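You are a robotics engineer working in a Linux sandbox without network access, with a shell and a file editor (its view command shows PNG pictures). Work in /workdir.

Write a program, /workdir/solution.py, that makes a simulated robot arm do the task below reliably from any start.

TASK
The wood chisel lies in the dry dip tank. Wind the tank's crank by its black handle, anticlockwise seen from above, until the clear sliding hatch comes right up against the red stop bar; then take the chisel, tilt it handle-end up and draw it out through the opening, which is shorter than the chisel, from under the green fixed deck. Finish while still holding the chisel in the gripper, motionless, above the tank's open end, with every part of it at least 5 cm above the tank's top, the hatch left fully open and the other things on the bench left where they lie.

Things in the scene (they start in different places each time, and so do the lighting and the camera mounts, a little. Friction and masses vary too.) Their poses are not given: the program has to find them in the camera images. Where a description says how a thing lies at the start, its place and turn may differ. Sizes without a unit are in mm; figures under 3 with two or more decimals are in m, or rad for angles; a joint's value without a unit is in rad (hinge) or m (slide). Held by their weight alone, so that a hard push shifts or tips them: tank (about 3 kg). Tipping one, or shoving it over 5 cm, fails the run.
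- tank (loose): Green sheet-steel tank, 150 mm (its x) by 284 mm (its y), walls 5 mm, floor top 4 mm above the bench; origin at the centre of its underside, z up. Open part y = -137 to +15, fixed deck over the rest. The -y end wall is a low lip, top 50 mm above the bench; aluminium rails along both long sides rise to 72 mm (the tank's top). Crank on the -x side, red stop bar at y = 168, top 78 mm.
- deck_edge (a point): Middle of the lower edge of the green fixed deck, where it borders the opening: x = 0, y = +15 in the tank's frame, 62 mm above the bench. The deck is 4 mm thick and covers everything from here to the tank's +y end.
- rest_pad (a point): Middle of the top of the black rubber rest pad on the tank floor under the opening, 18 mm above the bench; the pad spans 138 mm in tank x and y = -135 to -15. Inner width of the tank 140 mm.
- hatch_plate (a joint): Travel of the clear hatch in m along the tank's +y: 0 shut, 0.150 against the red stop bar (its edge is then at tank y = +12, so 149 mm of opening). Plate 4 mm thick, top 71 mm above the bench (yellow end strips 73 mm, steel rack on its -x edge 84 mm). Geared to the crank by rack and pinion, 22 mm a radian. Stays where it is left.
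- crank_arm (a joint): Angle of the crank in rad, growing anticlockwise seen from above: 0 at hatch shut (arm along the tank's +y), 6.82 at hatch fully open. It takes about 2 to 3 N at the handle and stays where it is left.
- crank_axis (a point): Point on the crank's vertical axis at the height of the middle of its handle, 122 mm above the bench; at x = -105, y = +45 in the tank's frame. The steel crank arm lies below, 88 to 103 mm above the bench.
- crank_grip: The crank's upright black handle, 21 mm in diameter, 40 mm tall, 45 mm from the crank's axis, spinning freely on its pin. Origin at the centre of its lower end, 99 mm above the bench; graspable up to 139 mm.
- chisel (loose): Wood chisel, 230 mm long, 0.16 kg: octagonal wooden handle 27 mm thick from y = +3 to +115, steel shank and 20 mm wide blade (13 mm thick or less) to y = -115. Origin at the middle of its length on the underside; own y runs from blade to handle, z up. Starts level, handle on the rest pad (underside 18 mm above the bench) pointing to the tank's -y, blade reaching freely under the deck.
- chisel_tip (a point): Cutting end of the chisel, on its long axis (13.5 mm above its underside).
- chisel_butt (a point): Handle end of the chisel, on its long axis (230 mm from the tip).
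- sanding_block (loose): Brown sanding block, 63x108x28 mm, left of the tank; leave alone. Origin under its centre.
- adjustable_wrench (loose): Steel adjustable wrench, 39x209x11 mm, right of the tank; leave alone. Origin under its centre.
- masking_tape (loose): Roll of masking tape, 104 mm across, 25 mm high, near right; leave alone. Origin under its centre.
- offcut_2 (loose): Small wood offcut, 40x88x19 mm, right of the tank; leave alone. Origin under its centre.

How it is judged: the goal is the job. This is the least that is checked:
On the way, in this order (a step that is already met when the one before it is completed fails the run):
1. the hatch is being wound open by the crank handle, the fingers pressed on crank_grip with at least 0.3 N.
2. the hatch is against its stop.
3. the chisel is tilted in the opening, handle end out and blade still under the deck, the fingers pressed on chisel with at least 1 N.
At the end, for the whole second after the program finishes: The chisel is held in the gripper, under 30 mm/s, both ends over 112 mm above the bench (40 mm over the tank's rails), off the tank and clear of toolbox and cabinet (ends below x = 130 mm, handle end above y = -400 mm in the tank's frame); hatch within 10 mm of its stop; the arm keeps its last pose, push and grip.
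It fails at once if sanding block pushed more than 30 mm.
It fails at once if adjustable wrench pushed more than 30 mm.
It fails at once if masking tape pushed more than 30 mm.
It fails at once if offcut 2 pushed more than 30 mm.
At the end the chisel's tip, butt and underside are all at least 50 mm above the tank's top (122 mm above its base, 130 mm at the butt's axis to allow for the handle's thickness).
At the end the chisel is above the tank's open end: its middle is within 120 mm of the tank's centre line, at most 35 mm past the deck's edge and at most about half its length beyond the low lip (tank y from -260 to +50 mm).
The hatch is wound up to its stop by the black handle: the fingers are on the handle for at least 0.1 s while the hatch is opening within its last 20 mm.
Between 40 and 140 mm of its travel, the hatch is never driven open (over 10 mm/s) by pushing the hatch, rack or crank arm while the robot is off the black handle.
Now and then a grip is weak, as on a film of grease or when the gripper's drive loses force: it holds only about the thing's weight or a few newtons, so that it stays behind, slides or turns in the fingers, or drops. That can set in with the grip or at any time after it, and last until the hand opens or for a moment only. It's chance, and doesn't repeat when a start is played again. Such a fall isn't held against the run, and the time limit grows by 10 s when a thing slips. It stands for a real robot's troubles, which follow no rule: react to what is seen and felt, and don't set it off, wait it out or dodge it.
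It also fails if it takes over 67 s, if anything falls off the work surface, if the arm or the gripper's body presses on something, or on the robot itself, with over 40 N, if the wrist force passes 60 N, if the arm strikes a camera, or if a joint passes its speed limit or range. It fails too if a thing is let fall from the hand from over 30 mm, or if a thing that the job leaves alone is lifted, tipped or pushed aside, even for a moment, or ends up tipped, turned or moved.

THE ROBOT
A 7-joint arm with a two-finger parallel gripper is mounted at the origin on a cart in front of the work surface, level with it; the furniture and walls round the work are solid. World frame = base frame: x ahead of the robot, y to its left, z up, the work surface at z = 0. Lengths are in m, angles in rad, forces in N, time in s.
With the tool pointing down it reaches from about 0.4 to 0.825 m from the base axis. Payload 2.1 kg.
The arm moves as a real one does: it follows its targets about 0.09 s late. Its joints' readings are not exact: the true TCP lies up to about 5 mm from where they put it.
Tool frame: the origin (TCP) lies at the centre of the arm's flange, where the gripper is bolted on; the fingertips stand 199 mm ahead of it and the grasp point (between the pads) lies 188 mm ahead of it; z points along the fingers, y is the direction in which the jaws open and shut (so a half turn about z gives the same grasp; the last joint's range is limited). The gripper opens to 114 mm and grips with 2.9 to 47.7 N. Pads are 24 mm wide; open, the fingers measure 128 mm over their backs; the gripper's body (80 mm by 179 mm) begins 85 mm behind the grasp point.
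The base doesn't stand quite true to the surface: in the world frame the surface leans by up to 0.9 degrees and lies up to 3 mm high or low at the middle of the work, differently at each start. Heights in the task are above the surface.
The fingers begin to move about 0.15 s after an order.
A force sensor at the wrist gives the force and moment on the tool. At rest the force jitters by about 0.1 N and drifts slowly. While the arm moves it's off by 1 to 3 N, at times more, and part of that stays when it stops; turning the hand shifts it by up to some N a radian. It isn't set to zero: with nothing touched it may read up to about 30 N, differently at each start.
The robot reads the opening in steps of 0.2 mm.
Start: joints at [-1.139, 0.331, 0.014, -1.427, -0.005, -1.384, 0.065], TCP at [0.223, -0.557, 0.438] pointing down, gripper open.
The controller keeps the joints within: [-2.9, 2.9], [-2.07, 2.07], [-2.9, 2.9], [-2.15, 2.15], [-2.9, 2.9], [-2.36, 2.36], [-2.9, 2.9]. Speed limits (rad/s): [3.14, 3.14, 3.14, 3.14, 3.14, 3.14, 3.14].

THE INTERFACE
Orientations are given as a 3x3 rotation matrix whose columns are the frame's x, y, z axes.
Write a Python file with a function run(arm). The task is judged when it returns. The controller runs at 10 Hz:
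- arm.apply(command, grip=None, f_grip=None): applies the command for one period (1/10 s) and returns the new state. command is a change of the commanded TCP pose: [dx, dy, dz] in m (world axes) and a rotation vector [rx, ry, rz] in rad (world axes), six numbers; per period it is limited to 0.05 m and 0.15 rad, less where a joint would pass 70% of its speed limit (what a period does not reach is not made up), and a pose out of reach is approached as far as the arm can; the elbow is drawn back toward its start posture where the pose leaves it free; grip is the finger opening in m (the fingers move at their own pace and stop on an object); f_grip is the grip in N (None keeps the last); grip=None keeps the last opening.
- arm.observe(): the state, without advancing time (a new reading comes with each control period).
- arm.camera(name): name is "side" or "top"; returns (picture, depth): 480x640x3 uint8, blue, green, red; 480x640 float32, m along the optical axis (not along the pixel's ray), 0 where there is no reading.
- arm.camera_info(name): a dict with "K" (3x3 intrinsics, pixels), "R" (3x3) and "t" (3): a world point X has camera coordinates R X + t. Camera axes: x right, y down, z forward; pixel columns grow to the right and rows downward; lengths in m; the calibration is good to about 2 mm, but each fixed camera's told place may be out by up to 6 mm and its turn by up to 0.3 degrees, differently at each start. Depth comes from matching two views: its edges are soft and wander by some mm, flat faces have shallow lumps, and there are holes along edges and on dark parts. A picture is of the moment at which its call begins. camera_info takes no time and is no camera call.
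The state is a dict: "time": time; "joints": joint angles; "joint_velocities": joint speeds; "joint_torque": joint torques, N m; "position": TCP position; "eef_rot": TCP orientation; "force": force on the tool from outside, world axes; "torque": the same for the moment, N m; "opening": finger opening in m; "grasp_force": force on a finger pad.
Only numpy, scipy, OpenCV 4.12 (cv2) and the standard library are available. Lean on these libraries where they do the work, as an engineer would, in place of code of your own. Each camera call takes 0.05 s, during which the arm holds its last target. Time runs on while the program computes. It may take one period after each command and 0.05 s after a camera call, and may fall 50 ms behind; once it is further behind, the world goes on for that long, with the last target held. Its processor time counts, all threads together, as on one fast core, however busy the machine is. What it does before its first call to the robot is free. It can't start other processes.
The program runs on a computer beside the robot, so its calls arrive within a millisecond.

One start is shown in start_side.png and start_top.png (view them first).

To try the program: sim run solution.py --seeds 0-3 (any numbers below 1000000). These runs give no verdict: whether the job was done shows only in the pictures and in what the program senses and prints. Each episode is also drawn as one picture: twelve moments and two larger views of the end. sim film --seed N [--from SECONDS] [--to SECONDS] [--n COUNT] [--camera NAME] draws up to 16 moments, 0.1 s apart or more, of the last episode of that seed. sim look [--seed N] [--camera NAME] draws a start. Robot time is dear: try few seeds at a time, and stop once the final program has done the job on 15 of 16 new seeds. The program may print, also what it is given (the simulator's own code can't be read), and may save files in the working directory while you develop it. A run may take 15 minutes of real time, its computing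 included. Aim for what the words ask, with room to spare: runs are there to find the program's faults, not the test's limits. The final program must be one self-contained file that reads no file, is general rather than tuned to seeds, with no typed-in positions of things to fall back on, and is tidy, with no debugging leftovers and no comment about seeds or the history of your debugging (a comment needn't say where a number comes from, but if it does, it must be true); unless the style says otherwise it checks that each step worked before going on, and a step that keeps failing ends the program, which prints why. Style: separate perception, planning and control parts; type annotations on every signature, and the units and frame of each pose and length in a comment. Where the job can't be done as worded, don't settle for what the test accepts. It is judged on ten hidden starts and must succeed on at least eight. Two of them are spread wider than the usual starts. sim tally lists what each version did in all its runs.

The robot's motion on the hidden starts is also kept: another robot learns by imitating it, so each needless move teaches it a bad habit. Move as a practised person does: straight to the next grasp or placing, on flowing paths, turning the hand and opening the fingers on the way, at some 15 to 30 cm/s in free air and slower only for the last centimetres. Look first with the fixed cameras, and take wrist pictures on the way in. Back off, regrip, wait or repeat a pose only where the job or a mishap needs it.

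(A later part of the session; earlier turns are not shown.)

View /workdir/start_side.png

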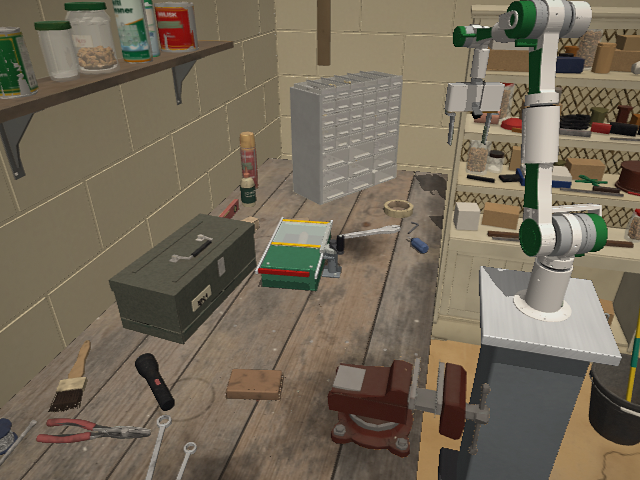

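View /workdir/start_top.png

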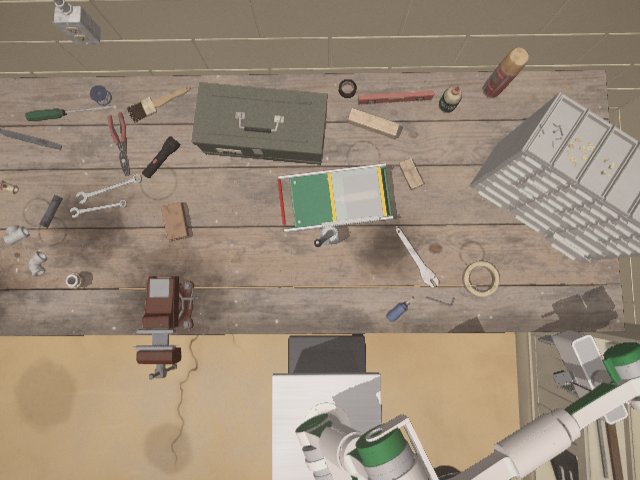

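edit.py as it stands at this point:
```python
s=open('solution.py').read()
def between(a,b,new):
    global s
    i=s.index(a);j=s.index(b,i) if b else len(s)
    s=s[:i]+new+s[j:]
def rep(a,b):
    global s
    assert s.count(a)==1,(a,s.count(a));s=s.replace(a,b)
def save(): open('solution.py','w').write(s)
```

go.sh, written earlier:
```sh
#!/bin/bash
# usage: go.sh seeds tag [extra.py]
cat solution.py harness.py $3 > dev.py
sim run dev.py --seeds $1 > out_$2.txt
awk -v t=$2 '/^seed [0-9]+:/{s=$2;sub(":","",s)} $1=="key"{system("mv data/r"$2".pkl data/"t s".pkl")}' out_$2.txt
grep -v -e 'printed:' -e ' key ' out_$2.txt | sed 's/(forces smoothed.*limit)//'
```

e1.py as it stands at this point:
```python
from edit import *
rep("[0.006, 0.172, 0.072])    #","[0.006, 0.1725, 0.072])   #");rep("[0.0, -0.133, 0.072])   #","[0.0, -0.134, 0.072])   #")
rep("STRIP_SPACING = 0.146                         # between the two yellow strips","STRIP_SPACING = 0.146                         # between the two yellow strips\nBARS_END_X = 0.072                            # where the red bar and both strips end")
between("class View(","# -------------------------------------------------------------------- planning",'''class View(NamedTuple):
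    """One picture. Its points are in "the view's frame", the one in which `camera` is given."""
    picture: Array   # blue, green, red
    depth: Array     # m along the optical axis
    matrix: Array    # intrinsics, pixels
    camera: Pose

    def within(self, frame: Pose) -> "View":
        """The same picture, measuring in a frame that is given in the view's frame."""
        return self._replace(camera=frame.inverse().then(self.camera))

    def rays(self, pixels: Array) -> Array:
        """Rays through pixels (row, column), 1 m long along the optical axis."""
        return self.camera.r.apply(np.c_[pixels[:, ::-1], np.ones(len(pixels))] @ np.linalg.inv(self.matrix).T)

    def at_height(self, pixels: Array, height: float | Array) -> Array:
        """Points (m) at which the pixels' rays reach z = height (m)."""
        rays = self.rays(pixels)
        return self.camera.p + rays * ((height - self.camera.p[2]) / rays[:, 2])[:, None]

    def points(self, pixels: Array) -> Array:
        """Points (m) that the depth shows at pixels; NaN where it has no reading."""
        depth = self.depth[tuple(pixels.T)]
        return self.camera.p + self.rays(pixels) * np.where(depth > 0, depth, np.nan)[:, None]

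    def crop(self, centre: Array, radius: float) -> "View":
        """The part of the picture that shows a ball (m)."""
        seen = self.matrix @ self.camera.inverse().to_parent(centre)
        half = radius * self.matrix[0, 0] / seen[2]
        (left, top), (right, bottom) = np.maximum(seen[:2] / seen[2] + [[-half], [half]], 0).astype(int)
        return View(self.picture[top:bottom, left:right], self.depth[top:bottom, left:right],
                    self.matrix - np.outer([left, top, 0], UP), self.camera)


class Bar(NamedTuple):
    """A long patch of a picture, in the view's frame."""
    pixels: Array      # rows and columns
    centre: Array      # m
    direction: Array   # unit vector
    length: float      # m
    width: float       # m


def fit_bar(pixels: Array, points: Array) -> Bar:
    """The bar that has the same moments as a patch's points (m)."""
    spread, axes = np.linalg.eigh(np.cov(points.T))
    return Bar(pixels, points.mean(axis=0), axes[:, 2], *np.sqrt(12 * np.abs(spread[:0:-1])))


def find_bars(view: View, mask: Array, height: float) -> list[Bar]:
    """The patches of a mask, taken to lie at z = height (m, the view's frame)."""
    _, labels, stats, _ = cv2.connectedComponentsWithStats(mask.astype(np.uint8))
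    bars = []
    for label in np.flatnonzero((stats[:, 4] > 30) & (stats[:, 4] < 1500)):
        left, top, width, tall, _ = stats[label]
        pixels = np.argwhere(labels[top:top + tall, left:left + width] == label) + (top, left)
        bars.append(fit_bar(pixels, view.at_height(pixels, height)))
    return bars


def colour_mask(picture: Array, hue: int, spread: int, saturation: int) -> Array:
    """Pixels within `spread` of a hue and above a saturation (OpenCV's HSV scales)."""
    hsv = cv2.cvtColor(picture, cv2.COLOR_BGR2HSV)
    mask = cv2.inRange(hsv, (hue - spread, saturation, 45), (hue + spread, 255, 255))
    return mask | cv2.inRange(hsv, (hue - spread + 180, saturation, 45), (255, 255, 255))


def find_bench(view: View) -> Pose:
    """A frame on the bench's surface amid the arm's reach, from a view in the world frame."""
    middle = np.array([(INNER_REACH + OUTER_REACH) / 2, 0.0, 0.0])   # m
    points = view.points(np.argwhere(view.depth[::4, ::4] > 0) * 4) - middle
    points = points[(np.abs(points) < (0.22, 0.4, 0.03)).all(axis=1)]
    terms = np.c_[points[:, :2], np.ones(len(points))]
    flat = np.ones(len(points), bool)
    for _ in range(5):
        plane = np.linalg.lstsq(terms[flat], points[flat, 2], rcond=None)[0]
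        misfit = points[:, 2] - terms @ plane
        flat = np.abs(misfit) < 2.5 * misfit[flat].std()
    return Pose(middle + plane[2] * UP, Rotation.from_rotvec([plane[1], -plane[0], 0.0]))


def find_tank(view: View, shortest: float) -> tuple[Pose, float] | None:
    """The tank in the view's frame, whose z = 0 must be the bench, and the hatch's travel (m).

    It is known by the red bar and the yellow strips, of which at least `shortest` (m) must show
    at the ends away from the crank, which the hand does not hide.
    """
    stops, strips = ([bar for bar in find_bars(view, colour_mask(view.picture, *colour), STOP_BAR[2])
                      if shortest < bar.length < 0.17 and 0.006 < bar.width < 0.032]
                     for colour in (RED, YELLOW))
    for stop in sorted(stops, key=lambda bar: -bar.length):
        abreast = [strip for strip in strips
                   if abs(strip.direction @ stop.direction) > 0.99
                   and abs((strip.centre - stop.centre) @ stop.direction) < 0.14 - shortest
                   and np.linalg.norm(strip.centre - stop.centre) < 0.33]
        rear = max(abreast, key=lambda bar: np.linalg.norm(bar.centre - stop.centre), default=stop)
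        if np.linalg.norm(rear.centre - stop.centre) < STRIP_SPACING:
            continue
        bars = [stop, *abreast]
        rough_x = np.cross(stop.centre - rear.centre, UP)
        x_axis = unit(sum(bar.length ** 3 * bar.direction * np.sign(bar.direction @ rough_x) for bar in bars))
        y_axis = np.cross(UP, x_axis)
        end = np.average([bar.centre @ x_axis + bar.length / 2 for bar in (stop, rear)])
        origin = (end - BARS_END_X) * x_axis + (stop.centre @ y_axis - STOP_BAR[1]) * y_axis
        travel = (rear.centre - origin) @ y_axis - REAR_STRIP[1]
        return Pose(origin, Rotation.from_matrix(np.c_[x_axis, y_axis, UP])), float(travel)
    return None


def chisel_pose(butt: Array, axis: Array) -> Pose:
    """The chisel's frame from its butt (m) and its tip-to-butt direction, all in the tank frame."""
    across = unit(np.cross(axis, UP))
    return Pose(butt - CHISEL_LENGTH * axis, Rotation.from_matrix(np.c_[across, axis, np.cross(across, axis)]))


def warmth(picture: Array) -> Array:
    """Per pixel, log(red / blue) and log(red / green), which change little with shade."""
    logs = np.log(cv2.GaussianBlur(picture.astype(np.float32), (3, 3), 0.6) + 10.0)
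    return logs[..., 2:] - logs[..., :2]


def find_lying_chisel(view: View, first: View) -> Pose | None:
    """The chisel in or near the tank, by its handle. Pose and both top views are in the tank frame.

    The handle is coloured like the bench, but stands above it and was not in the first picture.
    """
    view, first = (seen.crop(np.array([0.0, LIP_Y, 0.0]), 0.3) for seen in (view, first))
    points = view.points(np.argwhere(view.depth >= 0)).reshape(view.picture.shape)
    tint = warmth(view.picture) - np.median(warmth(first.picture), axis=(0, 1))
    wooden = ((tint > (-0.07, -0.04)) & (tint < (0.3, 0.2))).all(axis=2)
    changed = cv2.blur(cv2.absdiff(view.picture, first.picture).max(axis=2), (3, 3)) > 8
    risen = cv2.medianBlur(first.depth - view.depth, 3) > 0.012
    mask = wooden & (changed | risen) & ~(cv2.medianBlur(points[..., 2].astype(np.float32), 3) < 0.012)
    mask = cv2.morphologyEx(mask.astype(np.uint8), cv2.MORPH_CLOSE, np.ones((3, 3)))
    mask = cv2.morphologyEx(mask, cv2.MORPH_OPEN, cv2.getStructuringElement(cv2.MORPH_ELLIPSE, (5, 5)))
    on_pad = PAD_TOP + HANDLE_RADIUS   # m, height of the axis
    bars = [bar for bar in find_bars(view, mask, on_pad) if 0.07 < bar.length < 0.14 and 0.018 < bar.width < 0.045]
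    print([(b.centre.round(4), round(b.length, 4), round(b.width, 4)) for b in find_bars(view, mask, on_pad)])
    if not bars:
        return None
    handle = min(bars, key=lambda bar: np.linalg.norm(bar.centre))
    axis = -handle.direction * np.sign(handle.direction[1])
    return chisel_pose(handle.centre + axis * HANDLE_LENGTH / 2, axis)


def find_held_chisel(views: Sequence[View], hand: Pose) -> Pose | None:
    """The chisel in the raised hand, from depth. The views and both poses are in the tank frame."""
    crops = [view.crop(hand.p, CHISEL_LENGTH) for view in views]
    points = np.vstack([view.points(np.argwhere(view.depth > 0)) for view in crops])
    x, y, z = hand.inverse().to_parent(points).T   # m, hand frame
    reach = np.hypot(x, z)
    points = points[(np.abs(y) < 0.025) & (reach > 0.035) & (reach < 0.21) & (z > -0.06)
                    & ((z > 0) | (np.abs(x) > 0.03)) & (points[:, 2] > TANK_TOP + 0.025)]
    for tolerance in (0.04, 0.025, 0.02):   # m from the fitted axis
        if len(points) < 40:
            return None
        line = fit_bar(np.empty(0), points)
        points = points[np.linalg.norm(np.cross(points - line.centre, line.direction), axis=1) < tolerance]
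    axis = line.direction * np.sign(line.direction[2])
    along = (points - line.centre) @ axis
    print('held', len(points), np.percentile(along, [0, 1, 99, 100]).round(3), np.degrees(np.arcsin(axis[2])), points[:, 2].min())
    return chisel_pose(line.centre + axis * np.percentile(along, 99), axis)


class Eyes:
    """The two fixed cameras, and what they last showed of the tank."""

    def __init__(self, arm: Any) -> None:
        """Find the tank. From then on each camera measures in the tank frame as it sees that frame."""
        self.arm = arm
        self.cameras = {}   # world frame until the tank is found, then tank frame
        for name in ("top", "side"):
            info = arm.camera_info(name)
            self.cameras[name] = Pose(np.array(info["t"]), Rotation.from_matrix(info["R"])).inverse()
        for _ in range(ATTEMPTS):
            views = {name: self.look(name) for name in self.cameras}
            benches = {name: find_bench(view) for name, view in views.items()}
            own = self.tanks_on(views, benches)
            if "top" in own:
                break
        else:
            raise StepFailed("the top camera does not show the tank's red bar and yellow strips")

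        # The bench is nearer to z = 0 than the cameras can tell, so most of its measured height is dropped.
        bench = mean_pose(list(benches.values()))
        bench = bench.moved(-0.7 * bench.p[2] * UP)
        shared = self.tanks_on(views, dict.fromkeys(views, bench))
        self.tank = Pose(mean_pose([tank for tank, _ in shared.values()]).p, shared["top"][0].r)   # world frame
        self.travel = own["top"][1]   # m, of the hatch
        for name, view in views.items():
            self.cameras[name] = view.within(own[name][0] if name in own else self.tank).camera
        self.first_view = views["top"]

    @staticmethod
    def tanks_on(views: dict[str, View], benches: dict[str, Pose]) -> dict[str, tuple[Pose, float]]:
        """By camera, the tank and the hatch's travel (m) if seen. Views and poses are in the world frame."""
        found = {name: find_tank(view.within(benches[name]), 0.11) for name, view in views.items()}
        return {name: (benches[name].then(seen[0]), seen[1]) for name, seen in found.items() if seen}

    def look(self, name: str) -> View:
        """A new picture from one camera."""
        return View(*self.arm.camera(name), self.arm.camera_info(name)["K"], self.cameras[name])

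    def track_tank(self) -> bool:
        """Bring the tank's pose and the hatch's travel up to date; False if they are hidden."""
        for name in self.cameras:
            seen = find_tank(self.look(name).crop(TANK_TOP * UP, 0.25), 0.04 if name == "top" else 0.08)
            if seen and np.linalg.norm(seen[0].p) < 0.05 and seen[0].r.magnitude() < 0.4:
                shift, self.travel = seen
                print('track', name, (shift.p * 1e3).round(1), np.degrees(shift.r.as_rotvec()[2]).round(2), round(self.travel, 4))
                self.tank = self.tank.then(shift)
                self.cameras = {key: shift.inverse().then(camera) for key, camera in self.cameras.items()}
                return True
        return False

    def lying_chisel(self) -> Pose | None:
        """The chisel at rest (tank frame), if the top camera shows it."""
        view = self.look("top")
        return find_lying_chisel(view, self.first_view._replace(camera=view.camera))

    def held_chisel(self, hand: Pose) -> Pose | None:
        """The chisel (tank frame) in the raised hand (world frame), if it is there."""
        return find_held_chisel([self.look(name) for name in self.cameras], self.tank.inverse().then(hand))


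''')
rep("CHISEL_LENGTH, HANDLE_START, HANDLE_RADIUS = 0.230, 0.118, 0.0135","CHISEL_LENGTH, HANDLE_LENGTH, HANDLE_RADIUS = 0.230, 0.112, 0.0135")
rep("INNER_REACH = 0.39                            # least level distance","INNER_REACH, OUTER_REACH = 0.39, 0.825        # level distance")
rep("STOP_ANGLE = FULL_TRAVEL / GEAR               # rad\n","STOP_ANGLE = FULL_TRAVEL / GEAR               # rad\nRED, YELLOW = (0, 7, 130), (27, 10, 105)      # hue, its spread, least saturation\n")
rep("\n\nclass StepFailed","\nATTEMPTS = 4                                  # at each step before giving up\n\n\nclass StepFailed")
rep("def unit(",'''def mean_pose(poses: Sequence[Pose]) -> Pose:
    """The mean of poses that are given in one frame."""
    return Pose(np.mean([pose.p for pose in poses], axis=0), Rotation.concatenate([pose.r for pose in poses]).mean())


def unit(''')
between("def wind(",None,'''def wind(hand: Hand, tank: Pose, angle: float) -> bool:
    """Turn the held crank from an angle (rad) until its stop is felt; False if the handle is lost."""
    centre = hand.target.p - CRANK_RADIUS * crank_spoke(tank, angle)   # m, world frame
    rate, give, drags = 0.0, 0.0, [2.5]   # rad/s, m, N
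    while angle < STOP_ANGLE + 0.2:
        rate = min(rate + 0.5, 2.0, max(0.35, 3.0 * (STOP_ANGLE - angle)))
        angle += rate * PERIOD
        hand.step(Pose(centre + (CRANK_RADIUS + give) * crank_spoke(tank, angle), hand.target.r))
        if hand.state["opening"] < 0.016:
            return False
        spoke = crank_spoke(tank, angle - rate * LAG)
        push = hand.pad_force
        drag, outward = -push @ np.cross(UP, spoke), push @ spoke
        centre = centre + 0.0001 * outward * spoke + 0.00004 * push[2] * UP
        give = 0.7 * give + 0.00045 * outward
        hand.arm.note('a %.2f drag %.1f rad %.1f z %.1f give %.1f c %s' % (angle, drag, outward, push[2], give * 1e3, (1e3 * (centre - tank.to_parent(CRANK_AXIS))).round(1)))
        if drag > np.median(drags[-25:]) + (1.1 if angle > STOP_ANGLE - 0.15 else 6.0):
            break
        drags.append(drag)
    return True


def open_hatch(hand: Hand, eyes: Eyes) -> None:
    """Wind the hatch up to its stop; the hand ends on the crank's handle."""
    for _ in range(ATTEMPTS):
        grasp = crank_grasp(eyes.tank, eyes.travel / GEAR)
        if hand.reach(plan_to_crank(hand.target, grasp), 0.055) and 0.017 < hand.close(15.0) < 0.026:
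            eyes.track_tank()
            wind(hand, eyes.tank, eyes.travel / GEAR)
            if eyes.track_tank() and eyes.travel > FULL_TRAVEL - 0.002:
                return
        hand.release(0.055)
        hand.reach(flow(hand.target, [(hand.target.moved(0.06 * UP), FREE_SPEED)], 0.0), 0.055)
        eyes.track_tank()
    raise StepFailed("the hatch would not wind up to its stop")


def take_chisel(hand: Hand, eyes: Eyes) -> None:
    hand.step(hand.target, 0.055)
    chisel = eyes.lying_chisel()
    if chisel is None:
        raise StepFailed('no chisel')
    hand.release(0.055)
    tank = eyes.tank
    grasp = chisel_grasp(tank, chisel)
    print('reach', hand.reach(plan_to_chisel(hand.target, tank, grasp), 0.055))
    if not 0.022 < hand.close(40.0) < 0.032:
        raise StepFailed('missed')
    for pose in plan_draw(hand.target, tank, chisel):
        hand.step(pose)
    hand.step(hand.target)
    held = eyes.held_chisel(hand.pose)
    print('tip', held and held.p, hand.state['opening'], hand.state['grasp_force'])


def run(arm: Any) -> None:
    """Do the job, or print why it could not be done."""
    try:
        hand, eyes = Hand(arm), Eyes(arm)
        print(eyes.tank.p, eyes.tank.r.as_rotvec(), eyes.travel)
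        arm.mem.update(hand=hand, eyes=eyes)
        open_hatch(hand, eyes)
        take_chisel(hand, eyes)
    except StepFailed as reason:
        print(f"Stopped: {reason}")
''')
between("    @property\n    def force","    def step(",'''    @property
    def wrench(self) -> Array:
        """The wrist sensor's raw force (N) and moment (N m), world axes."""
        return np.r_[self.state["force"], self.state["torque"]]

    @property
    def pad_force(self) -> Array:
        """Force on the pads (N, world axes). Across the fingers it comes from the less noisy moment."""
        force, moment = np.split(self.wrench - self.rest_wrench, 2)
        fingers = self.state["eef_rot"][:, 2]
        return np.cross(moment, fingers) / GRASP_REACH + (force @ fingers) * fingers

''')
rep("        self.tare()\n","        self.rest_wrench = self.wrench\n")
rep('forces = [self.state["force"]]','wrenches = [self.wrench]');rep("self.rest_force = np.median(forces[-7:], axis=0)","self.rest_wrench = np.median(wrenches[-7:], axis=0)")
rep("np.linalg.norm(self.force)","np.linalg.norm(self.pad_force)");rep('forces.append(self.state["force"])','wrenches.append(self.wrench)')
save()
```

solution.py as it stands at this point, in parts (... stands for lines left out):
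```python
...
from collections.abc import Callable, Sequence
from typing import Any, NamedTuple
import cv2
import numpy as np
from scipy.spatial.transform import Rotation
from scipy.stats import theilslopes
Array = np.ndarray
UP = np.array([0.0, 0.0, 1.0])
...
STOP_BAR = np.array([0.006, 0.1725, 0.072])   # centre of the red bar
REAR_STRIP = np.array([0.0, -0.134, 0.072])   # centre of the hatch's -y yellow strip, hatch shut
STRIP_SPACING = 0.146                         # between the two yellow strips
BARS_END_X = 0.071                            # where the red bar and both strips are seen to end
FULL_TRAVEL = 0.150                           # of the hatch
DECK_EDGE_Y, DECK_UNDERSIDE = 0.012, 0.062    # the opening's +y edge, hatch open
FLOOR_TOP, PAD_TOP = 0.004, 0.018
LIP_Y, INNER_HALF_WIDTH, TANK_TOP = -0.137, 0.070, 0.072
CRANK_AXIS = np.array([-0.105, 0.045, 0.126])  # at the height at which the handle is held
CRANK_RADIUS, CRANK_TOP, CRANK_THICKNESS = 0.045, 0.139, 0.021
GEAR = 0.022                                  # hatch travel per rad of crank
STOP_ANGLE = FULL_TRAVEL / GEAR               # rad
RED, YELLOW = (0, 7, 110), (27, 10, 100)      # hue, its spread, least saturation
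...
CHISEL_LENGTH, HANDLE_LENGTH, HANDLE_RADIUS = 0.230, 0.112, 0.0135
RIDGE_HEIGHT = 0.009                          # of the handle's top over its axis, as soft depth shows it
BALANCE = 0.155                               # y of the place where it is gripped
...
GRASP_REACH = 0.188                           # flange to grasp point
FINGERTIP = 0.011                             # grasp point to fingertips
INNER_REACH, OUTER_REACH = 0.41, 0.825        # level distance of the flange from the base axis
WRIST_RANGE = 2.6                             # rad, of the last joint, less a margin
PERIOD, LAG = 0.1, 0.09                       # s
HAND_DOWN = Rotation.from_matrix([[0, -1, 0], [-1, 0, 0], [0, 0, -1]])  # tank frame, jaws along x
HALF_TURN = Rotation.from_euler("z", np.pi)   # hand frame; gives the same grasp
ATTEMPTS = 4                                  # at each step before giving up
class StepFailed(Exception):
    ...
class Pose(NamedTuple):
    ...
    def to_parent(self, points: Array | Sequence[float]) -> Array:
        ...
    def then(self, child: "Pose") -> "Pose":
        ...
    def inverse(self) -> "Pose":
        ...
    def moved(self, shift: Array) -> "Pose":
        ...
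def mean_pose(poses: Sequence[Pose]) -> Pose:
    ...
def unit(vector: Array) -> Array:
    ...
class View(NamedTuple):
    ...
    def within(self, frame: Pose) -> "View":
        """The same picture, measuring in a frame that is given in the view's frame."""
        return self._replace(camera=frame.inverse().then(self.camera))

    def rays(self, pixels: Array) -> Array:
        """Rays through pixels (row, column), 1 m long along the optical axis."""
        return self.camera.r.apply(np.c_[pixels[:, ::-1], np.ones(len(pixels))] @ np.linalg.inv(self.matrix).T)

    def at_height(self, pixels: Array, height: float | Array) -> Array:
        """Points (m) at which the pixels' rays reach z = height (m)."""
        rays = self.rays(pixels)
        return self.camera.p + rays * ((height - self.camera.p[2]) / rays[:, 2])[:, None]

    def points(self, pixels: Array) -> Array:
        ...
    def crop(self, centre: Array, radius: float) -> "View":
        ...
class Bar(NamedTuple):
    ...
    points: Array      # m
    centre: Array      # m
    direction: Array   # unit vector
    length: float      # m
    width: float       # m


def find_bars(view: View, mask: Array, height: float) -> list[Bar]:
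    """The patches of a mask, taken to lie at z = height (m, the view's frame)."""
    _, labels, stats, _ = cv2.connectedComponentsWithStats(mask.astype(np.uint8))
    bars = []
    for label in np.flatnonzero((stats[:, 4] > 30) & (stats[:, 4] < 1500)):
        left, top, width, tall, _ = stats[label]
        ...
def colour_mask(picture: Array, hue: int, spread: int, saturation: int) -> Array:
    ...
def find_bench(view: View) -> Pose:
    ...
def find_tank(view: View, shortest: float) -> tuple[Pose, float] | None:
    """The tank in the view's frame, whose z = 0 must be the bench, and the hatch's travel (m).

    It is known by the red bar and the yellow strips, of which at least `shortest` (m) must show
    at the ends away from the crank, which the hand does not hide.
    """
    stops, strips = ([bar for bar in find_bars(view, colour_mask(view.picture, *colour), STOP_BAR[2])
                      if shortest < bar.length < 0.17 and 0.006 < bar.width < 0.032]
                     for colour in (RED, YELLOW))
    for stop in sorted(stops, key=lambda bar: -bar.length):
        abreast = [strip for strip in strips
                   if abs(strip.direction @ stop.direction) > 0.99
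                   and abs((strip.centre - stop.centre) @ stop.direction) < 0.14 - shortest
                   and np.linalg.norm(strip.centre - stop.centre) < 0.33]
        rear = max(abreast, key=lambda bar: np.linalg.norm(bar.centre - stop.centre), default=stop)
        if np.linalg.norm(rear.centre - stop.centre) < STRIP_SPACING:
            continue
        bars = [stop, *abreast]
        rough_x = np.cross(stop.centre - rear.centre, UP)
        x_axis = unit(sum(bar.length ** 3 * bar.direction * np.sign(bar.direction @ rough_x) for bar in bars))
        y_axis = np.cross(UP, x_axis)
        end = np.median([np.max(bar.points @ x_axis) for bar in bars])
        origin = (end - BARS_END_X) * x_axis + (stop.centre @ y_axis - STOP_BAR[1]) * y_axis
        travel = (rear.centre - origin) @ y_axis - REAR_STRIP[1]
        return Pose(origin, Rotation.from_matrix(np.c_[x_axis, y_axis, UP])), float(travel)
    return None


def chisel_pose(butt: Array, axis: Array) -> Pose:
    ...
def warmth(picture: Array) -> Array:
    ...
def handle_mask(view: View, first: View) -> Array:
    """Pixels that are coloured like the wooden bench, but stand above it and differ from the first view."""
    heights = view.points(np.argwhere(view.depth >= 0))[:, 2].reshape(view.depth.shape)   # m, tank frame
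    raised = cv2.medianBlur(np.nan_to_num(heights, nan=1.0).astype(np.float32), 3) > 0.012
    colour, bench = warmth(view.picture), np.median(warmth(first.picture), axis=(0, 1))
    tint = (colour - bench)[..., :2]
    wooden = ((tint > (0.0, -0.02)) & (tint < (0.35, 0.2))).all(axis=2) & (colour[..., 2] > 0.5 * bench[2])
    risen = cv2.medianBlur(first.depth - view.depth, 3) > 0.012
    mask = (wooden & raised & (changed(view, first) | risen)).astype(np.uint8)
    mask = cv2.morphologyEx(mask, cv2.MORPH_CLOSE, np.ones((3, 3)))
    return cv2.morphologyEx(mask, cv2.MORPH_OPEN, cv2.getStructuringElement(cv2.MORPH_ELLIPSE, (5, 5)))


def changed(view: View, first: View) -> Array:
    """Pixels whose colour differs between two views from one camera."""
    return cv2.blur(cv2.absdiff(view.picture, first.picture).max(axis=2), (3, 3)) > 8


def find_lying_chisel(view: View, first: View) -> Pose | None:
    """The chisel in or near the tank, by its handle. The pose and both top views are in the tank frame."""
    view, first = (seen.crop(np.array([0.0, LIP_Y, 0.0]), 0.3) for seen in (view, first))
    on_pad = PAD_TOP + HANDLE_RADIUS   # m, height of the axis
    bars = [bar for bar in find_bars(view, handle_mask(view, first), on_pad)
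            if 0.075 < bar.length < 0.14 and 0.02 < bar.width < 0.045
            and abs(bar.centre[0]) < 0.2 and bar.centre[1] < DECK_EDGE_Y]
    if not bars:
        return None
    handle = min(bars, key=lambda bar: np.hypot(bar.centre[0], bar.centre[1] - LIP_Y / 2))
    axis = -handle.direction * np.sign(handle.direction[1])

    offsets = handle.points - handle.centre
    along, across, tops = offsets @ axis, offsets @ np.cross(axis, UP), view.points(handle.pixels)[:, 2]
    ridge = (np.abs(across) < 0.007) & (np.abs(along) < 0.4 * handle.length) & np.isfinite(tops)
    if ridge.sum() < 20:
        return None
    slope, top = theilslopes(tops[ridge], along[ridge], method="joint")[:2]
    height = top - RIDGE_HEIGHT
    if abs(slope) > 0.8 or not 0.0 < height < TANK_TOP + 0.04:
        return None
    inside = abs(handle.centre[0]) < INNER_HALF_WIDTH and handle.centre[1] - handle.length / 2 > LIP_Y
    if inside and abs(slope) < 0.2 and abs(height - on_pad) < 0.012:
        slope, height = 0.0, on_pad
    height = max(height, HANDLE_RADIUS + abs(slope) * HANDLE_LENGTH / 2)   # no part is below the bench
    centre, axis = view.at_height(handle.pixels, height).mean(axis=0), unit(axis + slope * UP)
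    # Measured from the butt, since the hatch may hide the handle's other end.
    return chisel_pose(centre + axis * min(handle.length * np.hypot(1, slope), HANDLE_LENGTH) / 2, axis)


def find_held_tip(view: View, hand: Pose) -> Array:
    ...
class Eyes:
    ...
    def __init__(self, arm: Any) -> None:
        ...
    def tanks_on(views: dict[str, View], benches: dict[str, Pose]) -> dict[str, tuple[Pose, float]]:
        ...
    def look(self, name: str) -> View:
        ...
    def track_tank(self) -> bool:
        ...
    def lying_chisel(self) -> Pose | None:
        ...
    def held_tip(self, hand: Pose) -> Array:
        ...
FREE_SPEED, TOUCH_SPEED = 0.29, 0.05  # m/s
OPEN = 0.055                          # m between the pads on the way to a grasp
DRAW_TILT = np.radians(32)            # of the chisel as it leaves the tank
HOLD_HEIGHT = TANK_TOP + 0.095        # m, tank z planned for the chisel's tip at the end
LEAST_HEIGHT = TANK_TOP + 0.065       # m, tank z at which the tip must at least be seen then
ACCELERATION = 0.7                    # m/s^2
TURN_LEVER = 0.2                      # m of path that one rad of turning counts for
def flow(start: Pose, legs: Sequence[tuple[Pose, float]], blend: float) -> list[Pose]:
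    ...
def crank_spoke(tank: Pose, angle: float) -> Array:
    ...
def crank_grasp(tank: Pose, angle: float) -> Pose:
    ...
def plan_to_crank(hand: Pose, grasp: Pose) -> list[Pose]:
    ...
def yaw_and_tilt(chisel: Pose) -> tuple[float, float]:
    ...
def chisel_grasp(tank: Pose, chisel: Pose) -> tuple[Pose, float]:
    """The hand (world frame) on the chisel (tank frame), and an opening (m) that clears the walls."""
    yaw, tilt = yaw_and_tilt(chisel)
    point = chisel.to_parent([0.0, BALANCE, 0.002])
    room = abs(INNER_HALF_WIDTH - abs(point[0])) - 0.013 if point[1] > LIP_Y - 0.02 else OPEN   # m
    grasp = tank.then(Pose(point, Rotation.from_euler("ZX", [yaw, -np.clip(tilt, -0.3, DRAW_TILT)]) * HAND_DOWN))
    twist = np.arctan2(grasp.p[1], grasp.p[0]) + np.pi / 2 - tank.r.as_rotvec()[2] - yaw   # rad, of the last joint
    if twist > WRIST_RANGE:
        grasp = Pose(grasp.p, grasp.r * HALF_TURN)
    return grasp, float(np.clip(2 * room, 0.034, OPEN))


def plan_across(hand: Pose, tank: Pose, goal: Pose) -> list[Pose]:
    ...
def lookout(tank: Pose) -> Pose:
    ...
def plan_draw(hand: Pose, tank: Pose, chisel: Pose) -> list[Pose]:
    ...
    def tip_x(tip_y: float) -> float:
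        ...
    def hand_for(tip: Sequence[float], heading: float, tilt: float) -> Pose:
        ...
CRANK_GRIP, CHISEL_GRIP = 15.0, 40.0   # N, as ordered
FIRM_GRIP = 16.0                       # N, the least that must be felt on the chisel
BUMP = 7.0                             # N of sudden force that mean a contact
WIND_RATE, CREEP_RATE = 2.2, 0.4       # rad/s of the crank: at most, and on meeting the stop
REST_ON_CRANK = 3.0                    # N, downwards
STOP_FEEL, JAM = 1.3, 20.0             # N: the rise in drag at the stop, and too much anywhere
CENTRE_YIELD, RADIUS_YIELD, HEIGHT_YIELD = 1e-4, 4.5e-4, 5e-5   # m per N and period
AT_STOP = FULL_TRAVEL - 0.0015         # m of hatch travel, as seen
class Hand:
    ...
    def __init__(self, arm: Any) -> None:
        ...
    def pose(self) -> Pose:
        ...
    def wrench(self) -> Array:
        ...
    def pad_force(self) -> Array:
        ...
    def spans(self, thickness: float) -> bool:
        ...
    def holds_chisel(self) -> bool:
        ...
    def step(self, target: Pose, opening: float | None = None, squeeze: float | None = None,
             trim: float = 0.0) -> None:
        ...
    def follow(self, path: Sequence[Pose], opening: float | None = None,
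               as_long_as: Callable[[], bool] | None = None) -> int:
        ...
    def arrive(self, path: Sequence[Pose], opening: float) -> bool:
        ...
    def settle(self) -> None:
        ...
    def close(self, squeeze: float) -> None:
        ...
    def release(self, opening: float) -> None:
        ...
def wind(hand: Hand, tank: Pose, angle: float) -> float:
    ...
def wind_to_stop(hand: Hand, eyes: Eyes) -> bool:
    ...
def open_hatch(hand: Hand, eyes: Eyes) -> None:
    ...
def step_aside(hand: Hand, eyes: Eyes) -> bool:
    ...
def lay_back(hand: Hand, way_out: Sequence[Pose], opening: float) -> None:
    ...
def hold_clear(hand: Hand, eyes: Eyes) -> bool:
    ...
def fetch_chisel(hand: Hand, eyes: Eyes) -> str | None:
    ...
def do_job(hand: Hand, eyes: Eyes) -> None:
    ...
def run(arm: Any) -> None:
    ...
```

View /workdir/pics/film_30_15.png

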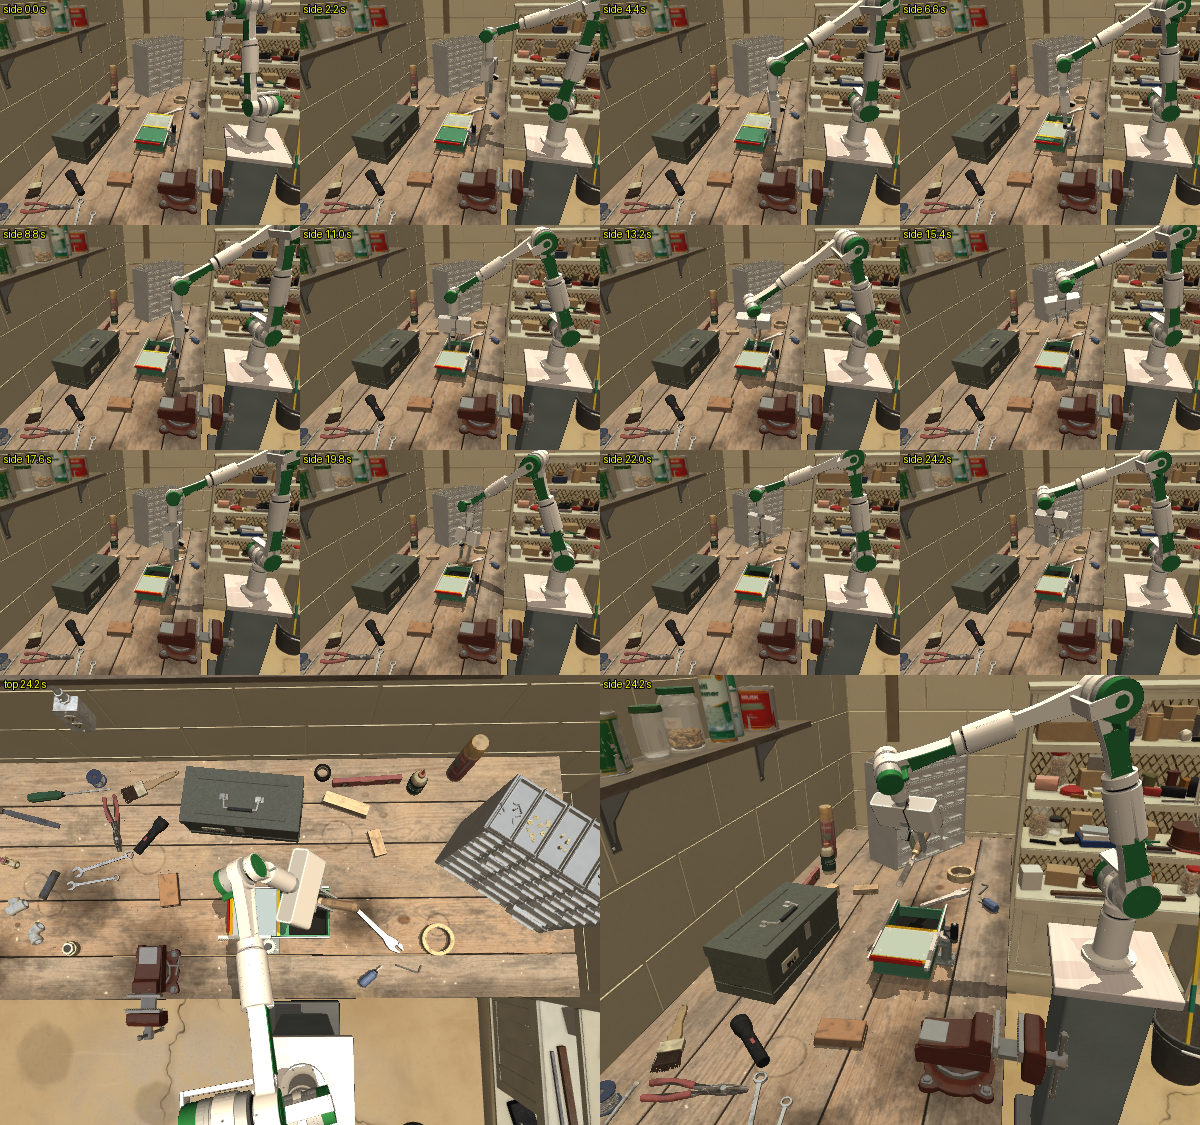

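```bash
cd /workdir; cat > e7.py <<'E'
from edit import *
rep('"""Pixels that are coloured like the wooden bench, but stand above it and differ from the first view."""','"""Pixels of wood, warmer than the bench, that stand above it and differ from the first view."""')
between("def changed(","def find_lying_chisel(","")
rep("    risen = cv2","    changed = cv2.blur(cv2.absdiff(view.picture, first.picture).max(axis=2), (3, 3)) > 8\n    risen = cv2")
rep("(changed(view, first) | risen)","(changed | risen)")
rep("height: float | Array","height: float")
rep("""    # Measured from the butt, since the hatch may hide the handle's other end.
    return chisel_pose(centre + axis * min(handle.length * np.hypot(1, slope), HANDLE_LENGTH) / 2, axis)
""","""    # Measured from the butt, since the hatch may hide the handle's other end.
    butt = centre + axis * min(handle.length * np.hypot(1, slope), HANDLE_LENGTH) / 2   # m
    return chisel_pose(butt, axis)
""")
rep("    offsets = handle.points - handle.centre\n","    offsets = handle.points - handle.centre   # m, as are the places along and across it and the heights\n")
rep("end = np.median([np.max(bar.points @ x_axis) for bar in bars])","end = np.median([np.max(bar.points @ x_axis) for bar in bars])   # m along x_axis")
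rep("point = chisel.to_parent([0.0, BALANCE, 0.002])","point = chisel.to_parent([0.0, BALANCE, 0.002])   # m, tank frame; raised to keep the fingertips free")
save()
E
python3 e7.py; sed -n 285,425p solution.py
t(){ echo "== $2"; echo "$2" > mode.txt; ./go.sh $1 f fault.py; }
t 17 "weak 16 200"; t 18 "drop 14 4";  ./go.sh 19-22 n
```

```text
            views = {name: self.look(name) for name in self.cameras}
            benches = {name: find_bench(view) for name, view in views.items()}
            own = self.tanks_on(views, benches)
            if "top" in own:
                break
        else:
            raise StepFailed("the top camera does not show the tank's red bar and yellow strips")

        # The bench is nearer to z = 0 than the cameras can tell, so most of its measured height is dropped.
        bench = mean_pose(list(benches.values()))
        bench = bench.moved(-0.7 * bench.p[2] * UP)
        shared = self.tanks_on(views, dict.fromkeys(views, bench))
        self.tank = Pose(mean_pose([tank for tank, _ in shared.values()]).p, shared["top"][0].r)   # world frame
        self.travel = own["top"][1]   # m, of the hatch
        for name, view in views.items():
            self.cameras[name] = view.within(own[name][0] if name in own else self.tank).camera
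        self.first_view = views["top"]

    @staticmethod
    def tanks_on(views: dict[str, View], benches: dict[str, Pose]) -> dict[str, tuple[Pose, float]]:
        """By camera, the tank and the hatch's travel (m) if seen. Views and poses are in the world frame."""
        found = {name: find_tank(view.within(benches[name]), 0.11) for name, view in views.items()}
        return {name: (benches[name].then(seen[0]), seen[1]) for name, seen in found.items() if seen}

    def look(self, name: str) -> View:
        """A new picture from one camera."""
        return View(*self.arm.camera(name), self.arm.camera_info(name)["K"], self.cameras[name])

    def track_tank(self) -> bool:
        """Bring the tank's pose and the hatch's travel up to date; False if they are hidden."""
        for name in self.cameras:
            seen = find_tank(self.look(name).crop(TANK_TOP * UP, 0.25), 0.04 if name == "top" else 0.08)
            if seen is None:
                continue
            shift, travel = seen   # the tank in its own earlier frame; m
            if np.linalg.norm(shift.p) < 0.05 and shift.r.magnitude() < 0.4 and abs(travel - self.travel) < 0.1:
                self.tank, self.travel = self.tank.then(shift), travel
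                self.cameras = {key: shift.inverse().then(camera) for key, camera in self.cameras.items()}
                return True
        return False

    def lying_chisel(self) -> Pose | None:
        """The chisel at rest (tank frame), if the top camera shows it."""
        view = self.look("top")
        return find_lying_chisel(view, self.first_view._replace(camera=view.camera))

    def held_tip(self, hand: Pose) -> Array:
        """The tip (m, hand frame) of the chisel in the raised hand (world frame)."""
        return find_held_tip(self.look("top"), self.tank.inverse().then(hand))


# -------------------------------------------------------------------- planning

FREE_SPEED, TOUCH_SPEED = 0.29, 0.05  # m/s
OPEN = 0.055                          # m between the pads on the way to a grasp
DRAW_TILT = np.radians(32)            # of the chisel as it leaves the tank
HOLD_HEIGHT = TANK_TOP + 0.095        # m, tank z planned for the chisel's tip at the end
LEAST_HEIGHT = TANK_TOP + 0.065       # m, tank z at which the tip must at least be seen then
ACCELERATION = 0.7                    # m/s^2
TURN_LEVER = 0.2                      # m of path that one rad of turning counts for


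def flow(start: Pose, legs: Sequence[tuple[Pose, float]], blend: float) -> list[Pose]:
    """Hand poses (world frame), one a period, from rest to rest along legs of (goal, speed in m/s).

    Each corner is rounded from at most `blend` (m) before it to as far after it.
    """
    corners = np.array([np.r_[pose.p, TURN_LEVER * (pose.r * start.r.inv()).as_rotvec()]
                        for pose in [start] + [goal for goal, _ in legs]])
    knots = np.r_[0.0, np.cumsum(np.linalg.norm(np.diff(corners, axis=0), axis=1) + 1e-4)]
    along, step = np.linspace(0.0, knots[-1], 400, retstep=True)
    line = np.column_stack([np.interp(along, knots, column) for column in corners.T])
    headings = np.diff(corners, axis=0) / np.diff(knots)[:, None]
    for k in range(1, len(legs)):
        reach = min(blend, 0.7 * (knots[k] - knots[k - 1]), 0.7 * (knots[k + 1] - knots[k]))
        depth = np.maximum(reach - np.abs(along - knots[k]), 0.0) ** 2 / (4 * reach)
        line += depth[:, None] * (headings[k] - headings[k - 1])

    speed = np.array([limit for _, limit in legs])[np.searchsorted(knots[1:-1], along)]
    bend = np.linalg.norm(np.diff(line, 2, axis=0), axis=1) / step ** 2
    speed = np.minimum(speed, np.r_[0.0, np.sqrt(ACCELERATION / (bend + 1e-6)), 0.0])
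    speed = np.sqrt(np.min(speed ** 2 + 2 * ACCELERATION * np.abs(along - along[:, None]), axis=1))
    times = np.r_[0.0, np.cumsum(2 * step / (speed[1:] + speed[:-1]))]
    ticks = np.linspace(0.0, times[-1], int(np.ceil(times[-1] / PERIOD)) + 1)[1:]
    rows = np.column_stack([np.interp(ticks, times, column) for column in line.T])
    return [Pose(row[:3], Rotation.from_rotvec(row[3:] / TURN_LEVER) * start.r) for row in rows]


def crank_spoke(tank: Pose, angle: float) -> Array:
    """Unit vector (world frame) from the crank's axis to its handle at a crank angle (rad)."""
    return tank.r.apply([-np.sin(angle), np.cos(angle), 0.0])


def crank_grasp(tank: Pose, angle: float) -> Pose:
    """The hand on the crank's handle at a crank angle (rad); both poses are in the world frame.

    The jaws lie as they will for the chisel, unless the circle comes too near the robot's base:
    then they lie across the arm, so that the hand can lean outwards about them.
    """
    axis = tank.to_parent(CRANK_AXIS)
    shortfall = INNER_REACH + CRANK_RADIUS - np.linalg.norm(axis[:2])   # m
    turn = tank.r
    if shortfall > 0:
        turn = Rotation.from_euler("ZX", [np.arctan2(axis[1], axis[0]) + np.pi / 2, shortfall / GRASP_REACH])
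    return Pose(axis + CRANK_RADIUS * crank_spoke(tank, angle), turn * HAND_DOWN)


def plan_to_crank(hand: Pose, grasp: Pose) -> list[Pose]:
    """Round the base, over the crank's handle and down on to it (all poses in the world frame)."""
    above = grasp.moved(0.065 * UP)
    legs = [(above, FREE_SPEED), (grasp.moved(0.015 * UP), FREE_SPEED), (grasp, 0.07)]
    if np.linalg.norm(hand.p - above.p) > 0.25:
        midway = (hand.p + above.p) / 2
        midway[:2] *= max(1.0, INNER_REACH / np.linalg.norm(midway[:2]))
        legs.insert(0, (Pose(midway, mean_pose([hand, grasp]).r), FREE_SPEED))
    return flow(hand, legs, 0.2)


def yaw_and_tilt(chisel: Pose) -> tuple[float, float]:
    """The chisel's yaw from the tank's -y and its handle-up tilt (rad), from its pose in the tank frame."""
    x, y, z = chisel.r.apply([0.0, 1.0, 0.0])
    return np.arctan2(x, -y), np.arcsin(z)


def chisel_grasp(tank: Pose, chisel: Pose) -> tuple[Pose, float]:
    """The hand (world frame) on the chisel (tank frame), and an opening (m) that clears the walls."""
    yaw, tilt = yaw_and_tilt(chisel)
    point = chisel.to_parent([0.0, BALANCE, 0.002])   # m, tank frame; raised to keep the fingertips free
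    room = abs(INNER_HALF_WIDTH - abs(point[0])) - 0.013 if point[1] > LIP_Y - 0.02 else OPEN   # m
    grasp = tank.then(Pose(point, Rotation.from_euler("ZX", [yaw, -np.clip(tilt, -0.3, DRAW_TILT)]) * HAND_DOWN))
    twist = np.arctan2(grasp.p[1], grasp.p[0]) + np.pi / 2 - tank.r.as_rotvec()[2] - yaw   # rad, of the last joint
    if twist > WRIST_RANGE:
        grasp = Pose(grasp.p, grasp.r * HALF_TURN)
    return grasp, float(np.clip(2 * room, 0.034, OPEN))


def plan_across(hand: Pose, tank: Pose, goal: Pose) -> list[Pose]:
    """Up clear of the crank, across, and along the fingers to a goal (all poses in the world frame)."""
    clear = tank.p[2] + CRANK_TOP + FINGERTIP + 0.025   # m, world z
    run_in = max(clear - 0.03 - goal.p[2], 0.0)         # m
    legs = [(hand.moved((clear - hand.p[2]) * UP), FREE_SPEED)] if hand.p[2] < clear else []
== weak 16 200
seed 17: ran (22.5 s)
  peaks : {'wrist_N': 6.4, 'joint_speed': 0.26}
    __init__ [ 6.186e+02  2.170e+01 -1.000e-01] yaw 1.8 q 17.3
    track_tank True [-0.1  0. ] -0.0 q 16.5
    track_tank True [-1.2 -0.1] 0.6 q 150.3
    lying_chisel [ -1.7 121.5  31.5] [-0.5  0. ]
    Mishap: the chisel slipped or caught on its way out.
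    track_tank True [-0.4  0.2] 0.7 q 150.2
    lying_chisel [ -3.2 119.6  31.5] [-1.2  0. ]
    held_tip [-163.5   -0.   -13.1] tank [ -6.9   8.2 175. ]
    Done: the hatch is open and the chisel is held above the tank.
    end t 21.1
seed 17 drawn, picture: /workdir/pics/film_32_17.png
1 run
== drop 14 4
seed 18: ran (21.9 s)
  peaks : {'wrist_N': 6.97, 'joint_speed': 0.3}
    __init__ [ 5.796e+02  1.527e+02 -2.000e-01] yaw -12.0 q 19.6
    track_tank True [0.2 0.3] -0.1 q 17.1
    track_tank True [0.5 0.7] 0.1 q 149.5
    lying_chisel [  7.3 115.6  31.5] [0.9 0. ]
    Mishap: the chisel slipped or caught on its way out.
    track_tank True [-1. -0.] 0.6 q 149.6
    lying_chisel [ 70.7 -78.5  73.6] [-22.7 -14.5]
    held_tip [-140.5   -0.     1.6] tank [ 38.1 -16.4 175.1]
    Done: the hatch is open and the chisel is held above the tank.
    end t 20.6
seed 18 drawn, picture: /workdir/pics/film_33_18.png
1 run
seed 19: ran (14.6 s)
  peaks : {'wrist_N': 6.33, 'joint_speed': 0.24}
    __init__ [655.3  11.5   0.9] yaw 7.6 q 19.7
    track_tank True [0.5 0.2] -0.0 q 15.6
    track_tank True [-0.4  0.3] -0.1 q 151.3
    lying_chisel [ -2.2 121.   31.5] [-0.  0.]
    held_tip [-158.9   -0.     3.4] tank [ -3.   -4.7 162.6]
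    Done: the hatch is open and the chisel is held above the tank.
    end t 13.2
seed 20: ran (14.3 s)
  peaks : {'wrist_N': 6.76, 'joint_speed': 0.28}
    __init__ [602.1  31.5   1.6] yaw 1.1 q 22.3
    track_tank True [0.5 0. ] -0.1 q 17.8
    track_tank True [1.3 1. ] 0.2 q 150.7
    lying_chisel [-11.8 109.3  31.5] [3. 0.]
    held_tip [-165.7   -0.    -6.3] tank [ -7.4   6.2 167.5]
    Done: the hatch is open and the chisel is held above the tank.
    end t 12.9
seed 21: ran (15.1 s)
  peaks : {'wrist_N': 7.45, 'joint_speed': 0.29}
    __init__ [570.1  49.    2. ] yaw -11.9 q 8.1
    track_tank True [ 0. -0.] 0.0 q 8.1
    track_tank True [-0.7  0.7] -0.0 q 151.2
    lying_chisel [  5.5 121.8  31.5] [-1.9  0. ]
    held_tip [-159.2   -0.    11.6] tank [ -0.4  -8.9 155.6]
    Done: the hatch is open and the chisel is held above the tank.
    end t 13.8
seed 22: ran (14.9 s)
  peaks : {'wrist_N': 6.49, 'joint_speed': 0.26}
    __init__ [580.4 100.7   0.6] yaw 4.2 q 11.8
    track_tank True [ 0. -0.] 0.0 q 11.2
    track_tank True [0.1 0.8] 0.0 q 150.3
    lying_chisel [ -7.6 122.8  31.5] [2.6 0. ]
    held_tip [-159.7   -0.    -5. ] tank [ -3.    0.5 169.7]
    Done: the hatch is open and the chisel is held above the tank.
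    end t 13.6
seed 19 drawn, picture: /workdir/pics/film_37_19.png
seed 20 drawn, picture: /workdir/pics/film_37_20.png
seed 21 drawn, picture: /workdir/pics/film_37_21.png
seed 22 drawn, picture: /workdir/pics/film_37_22.png
4 run
```

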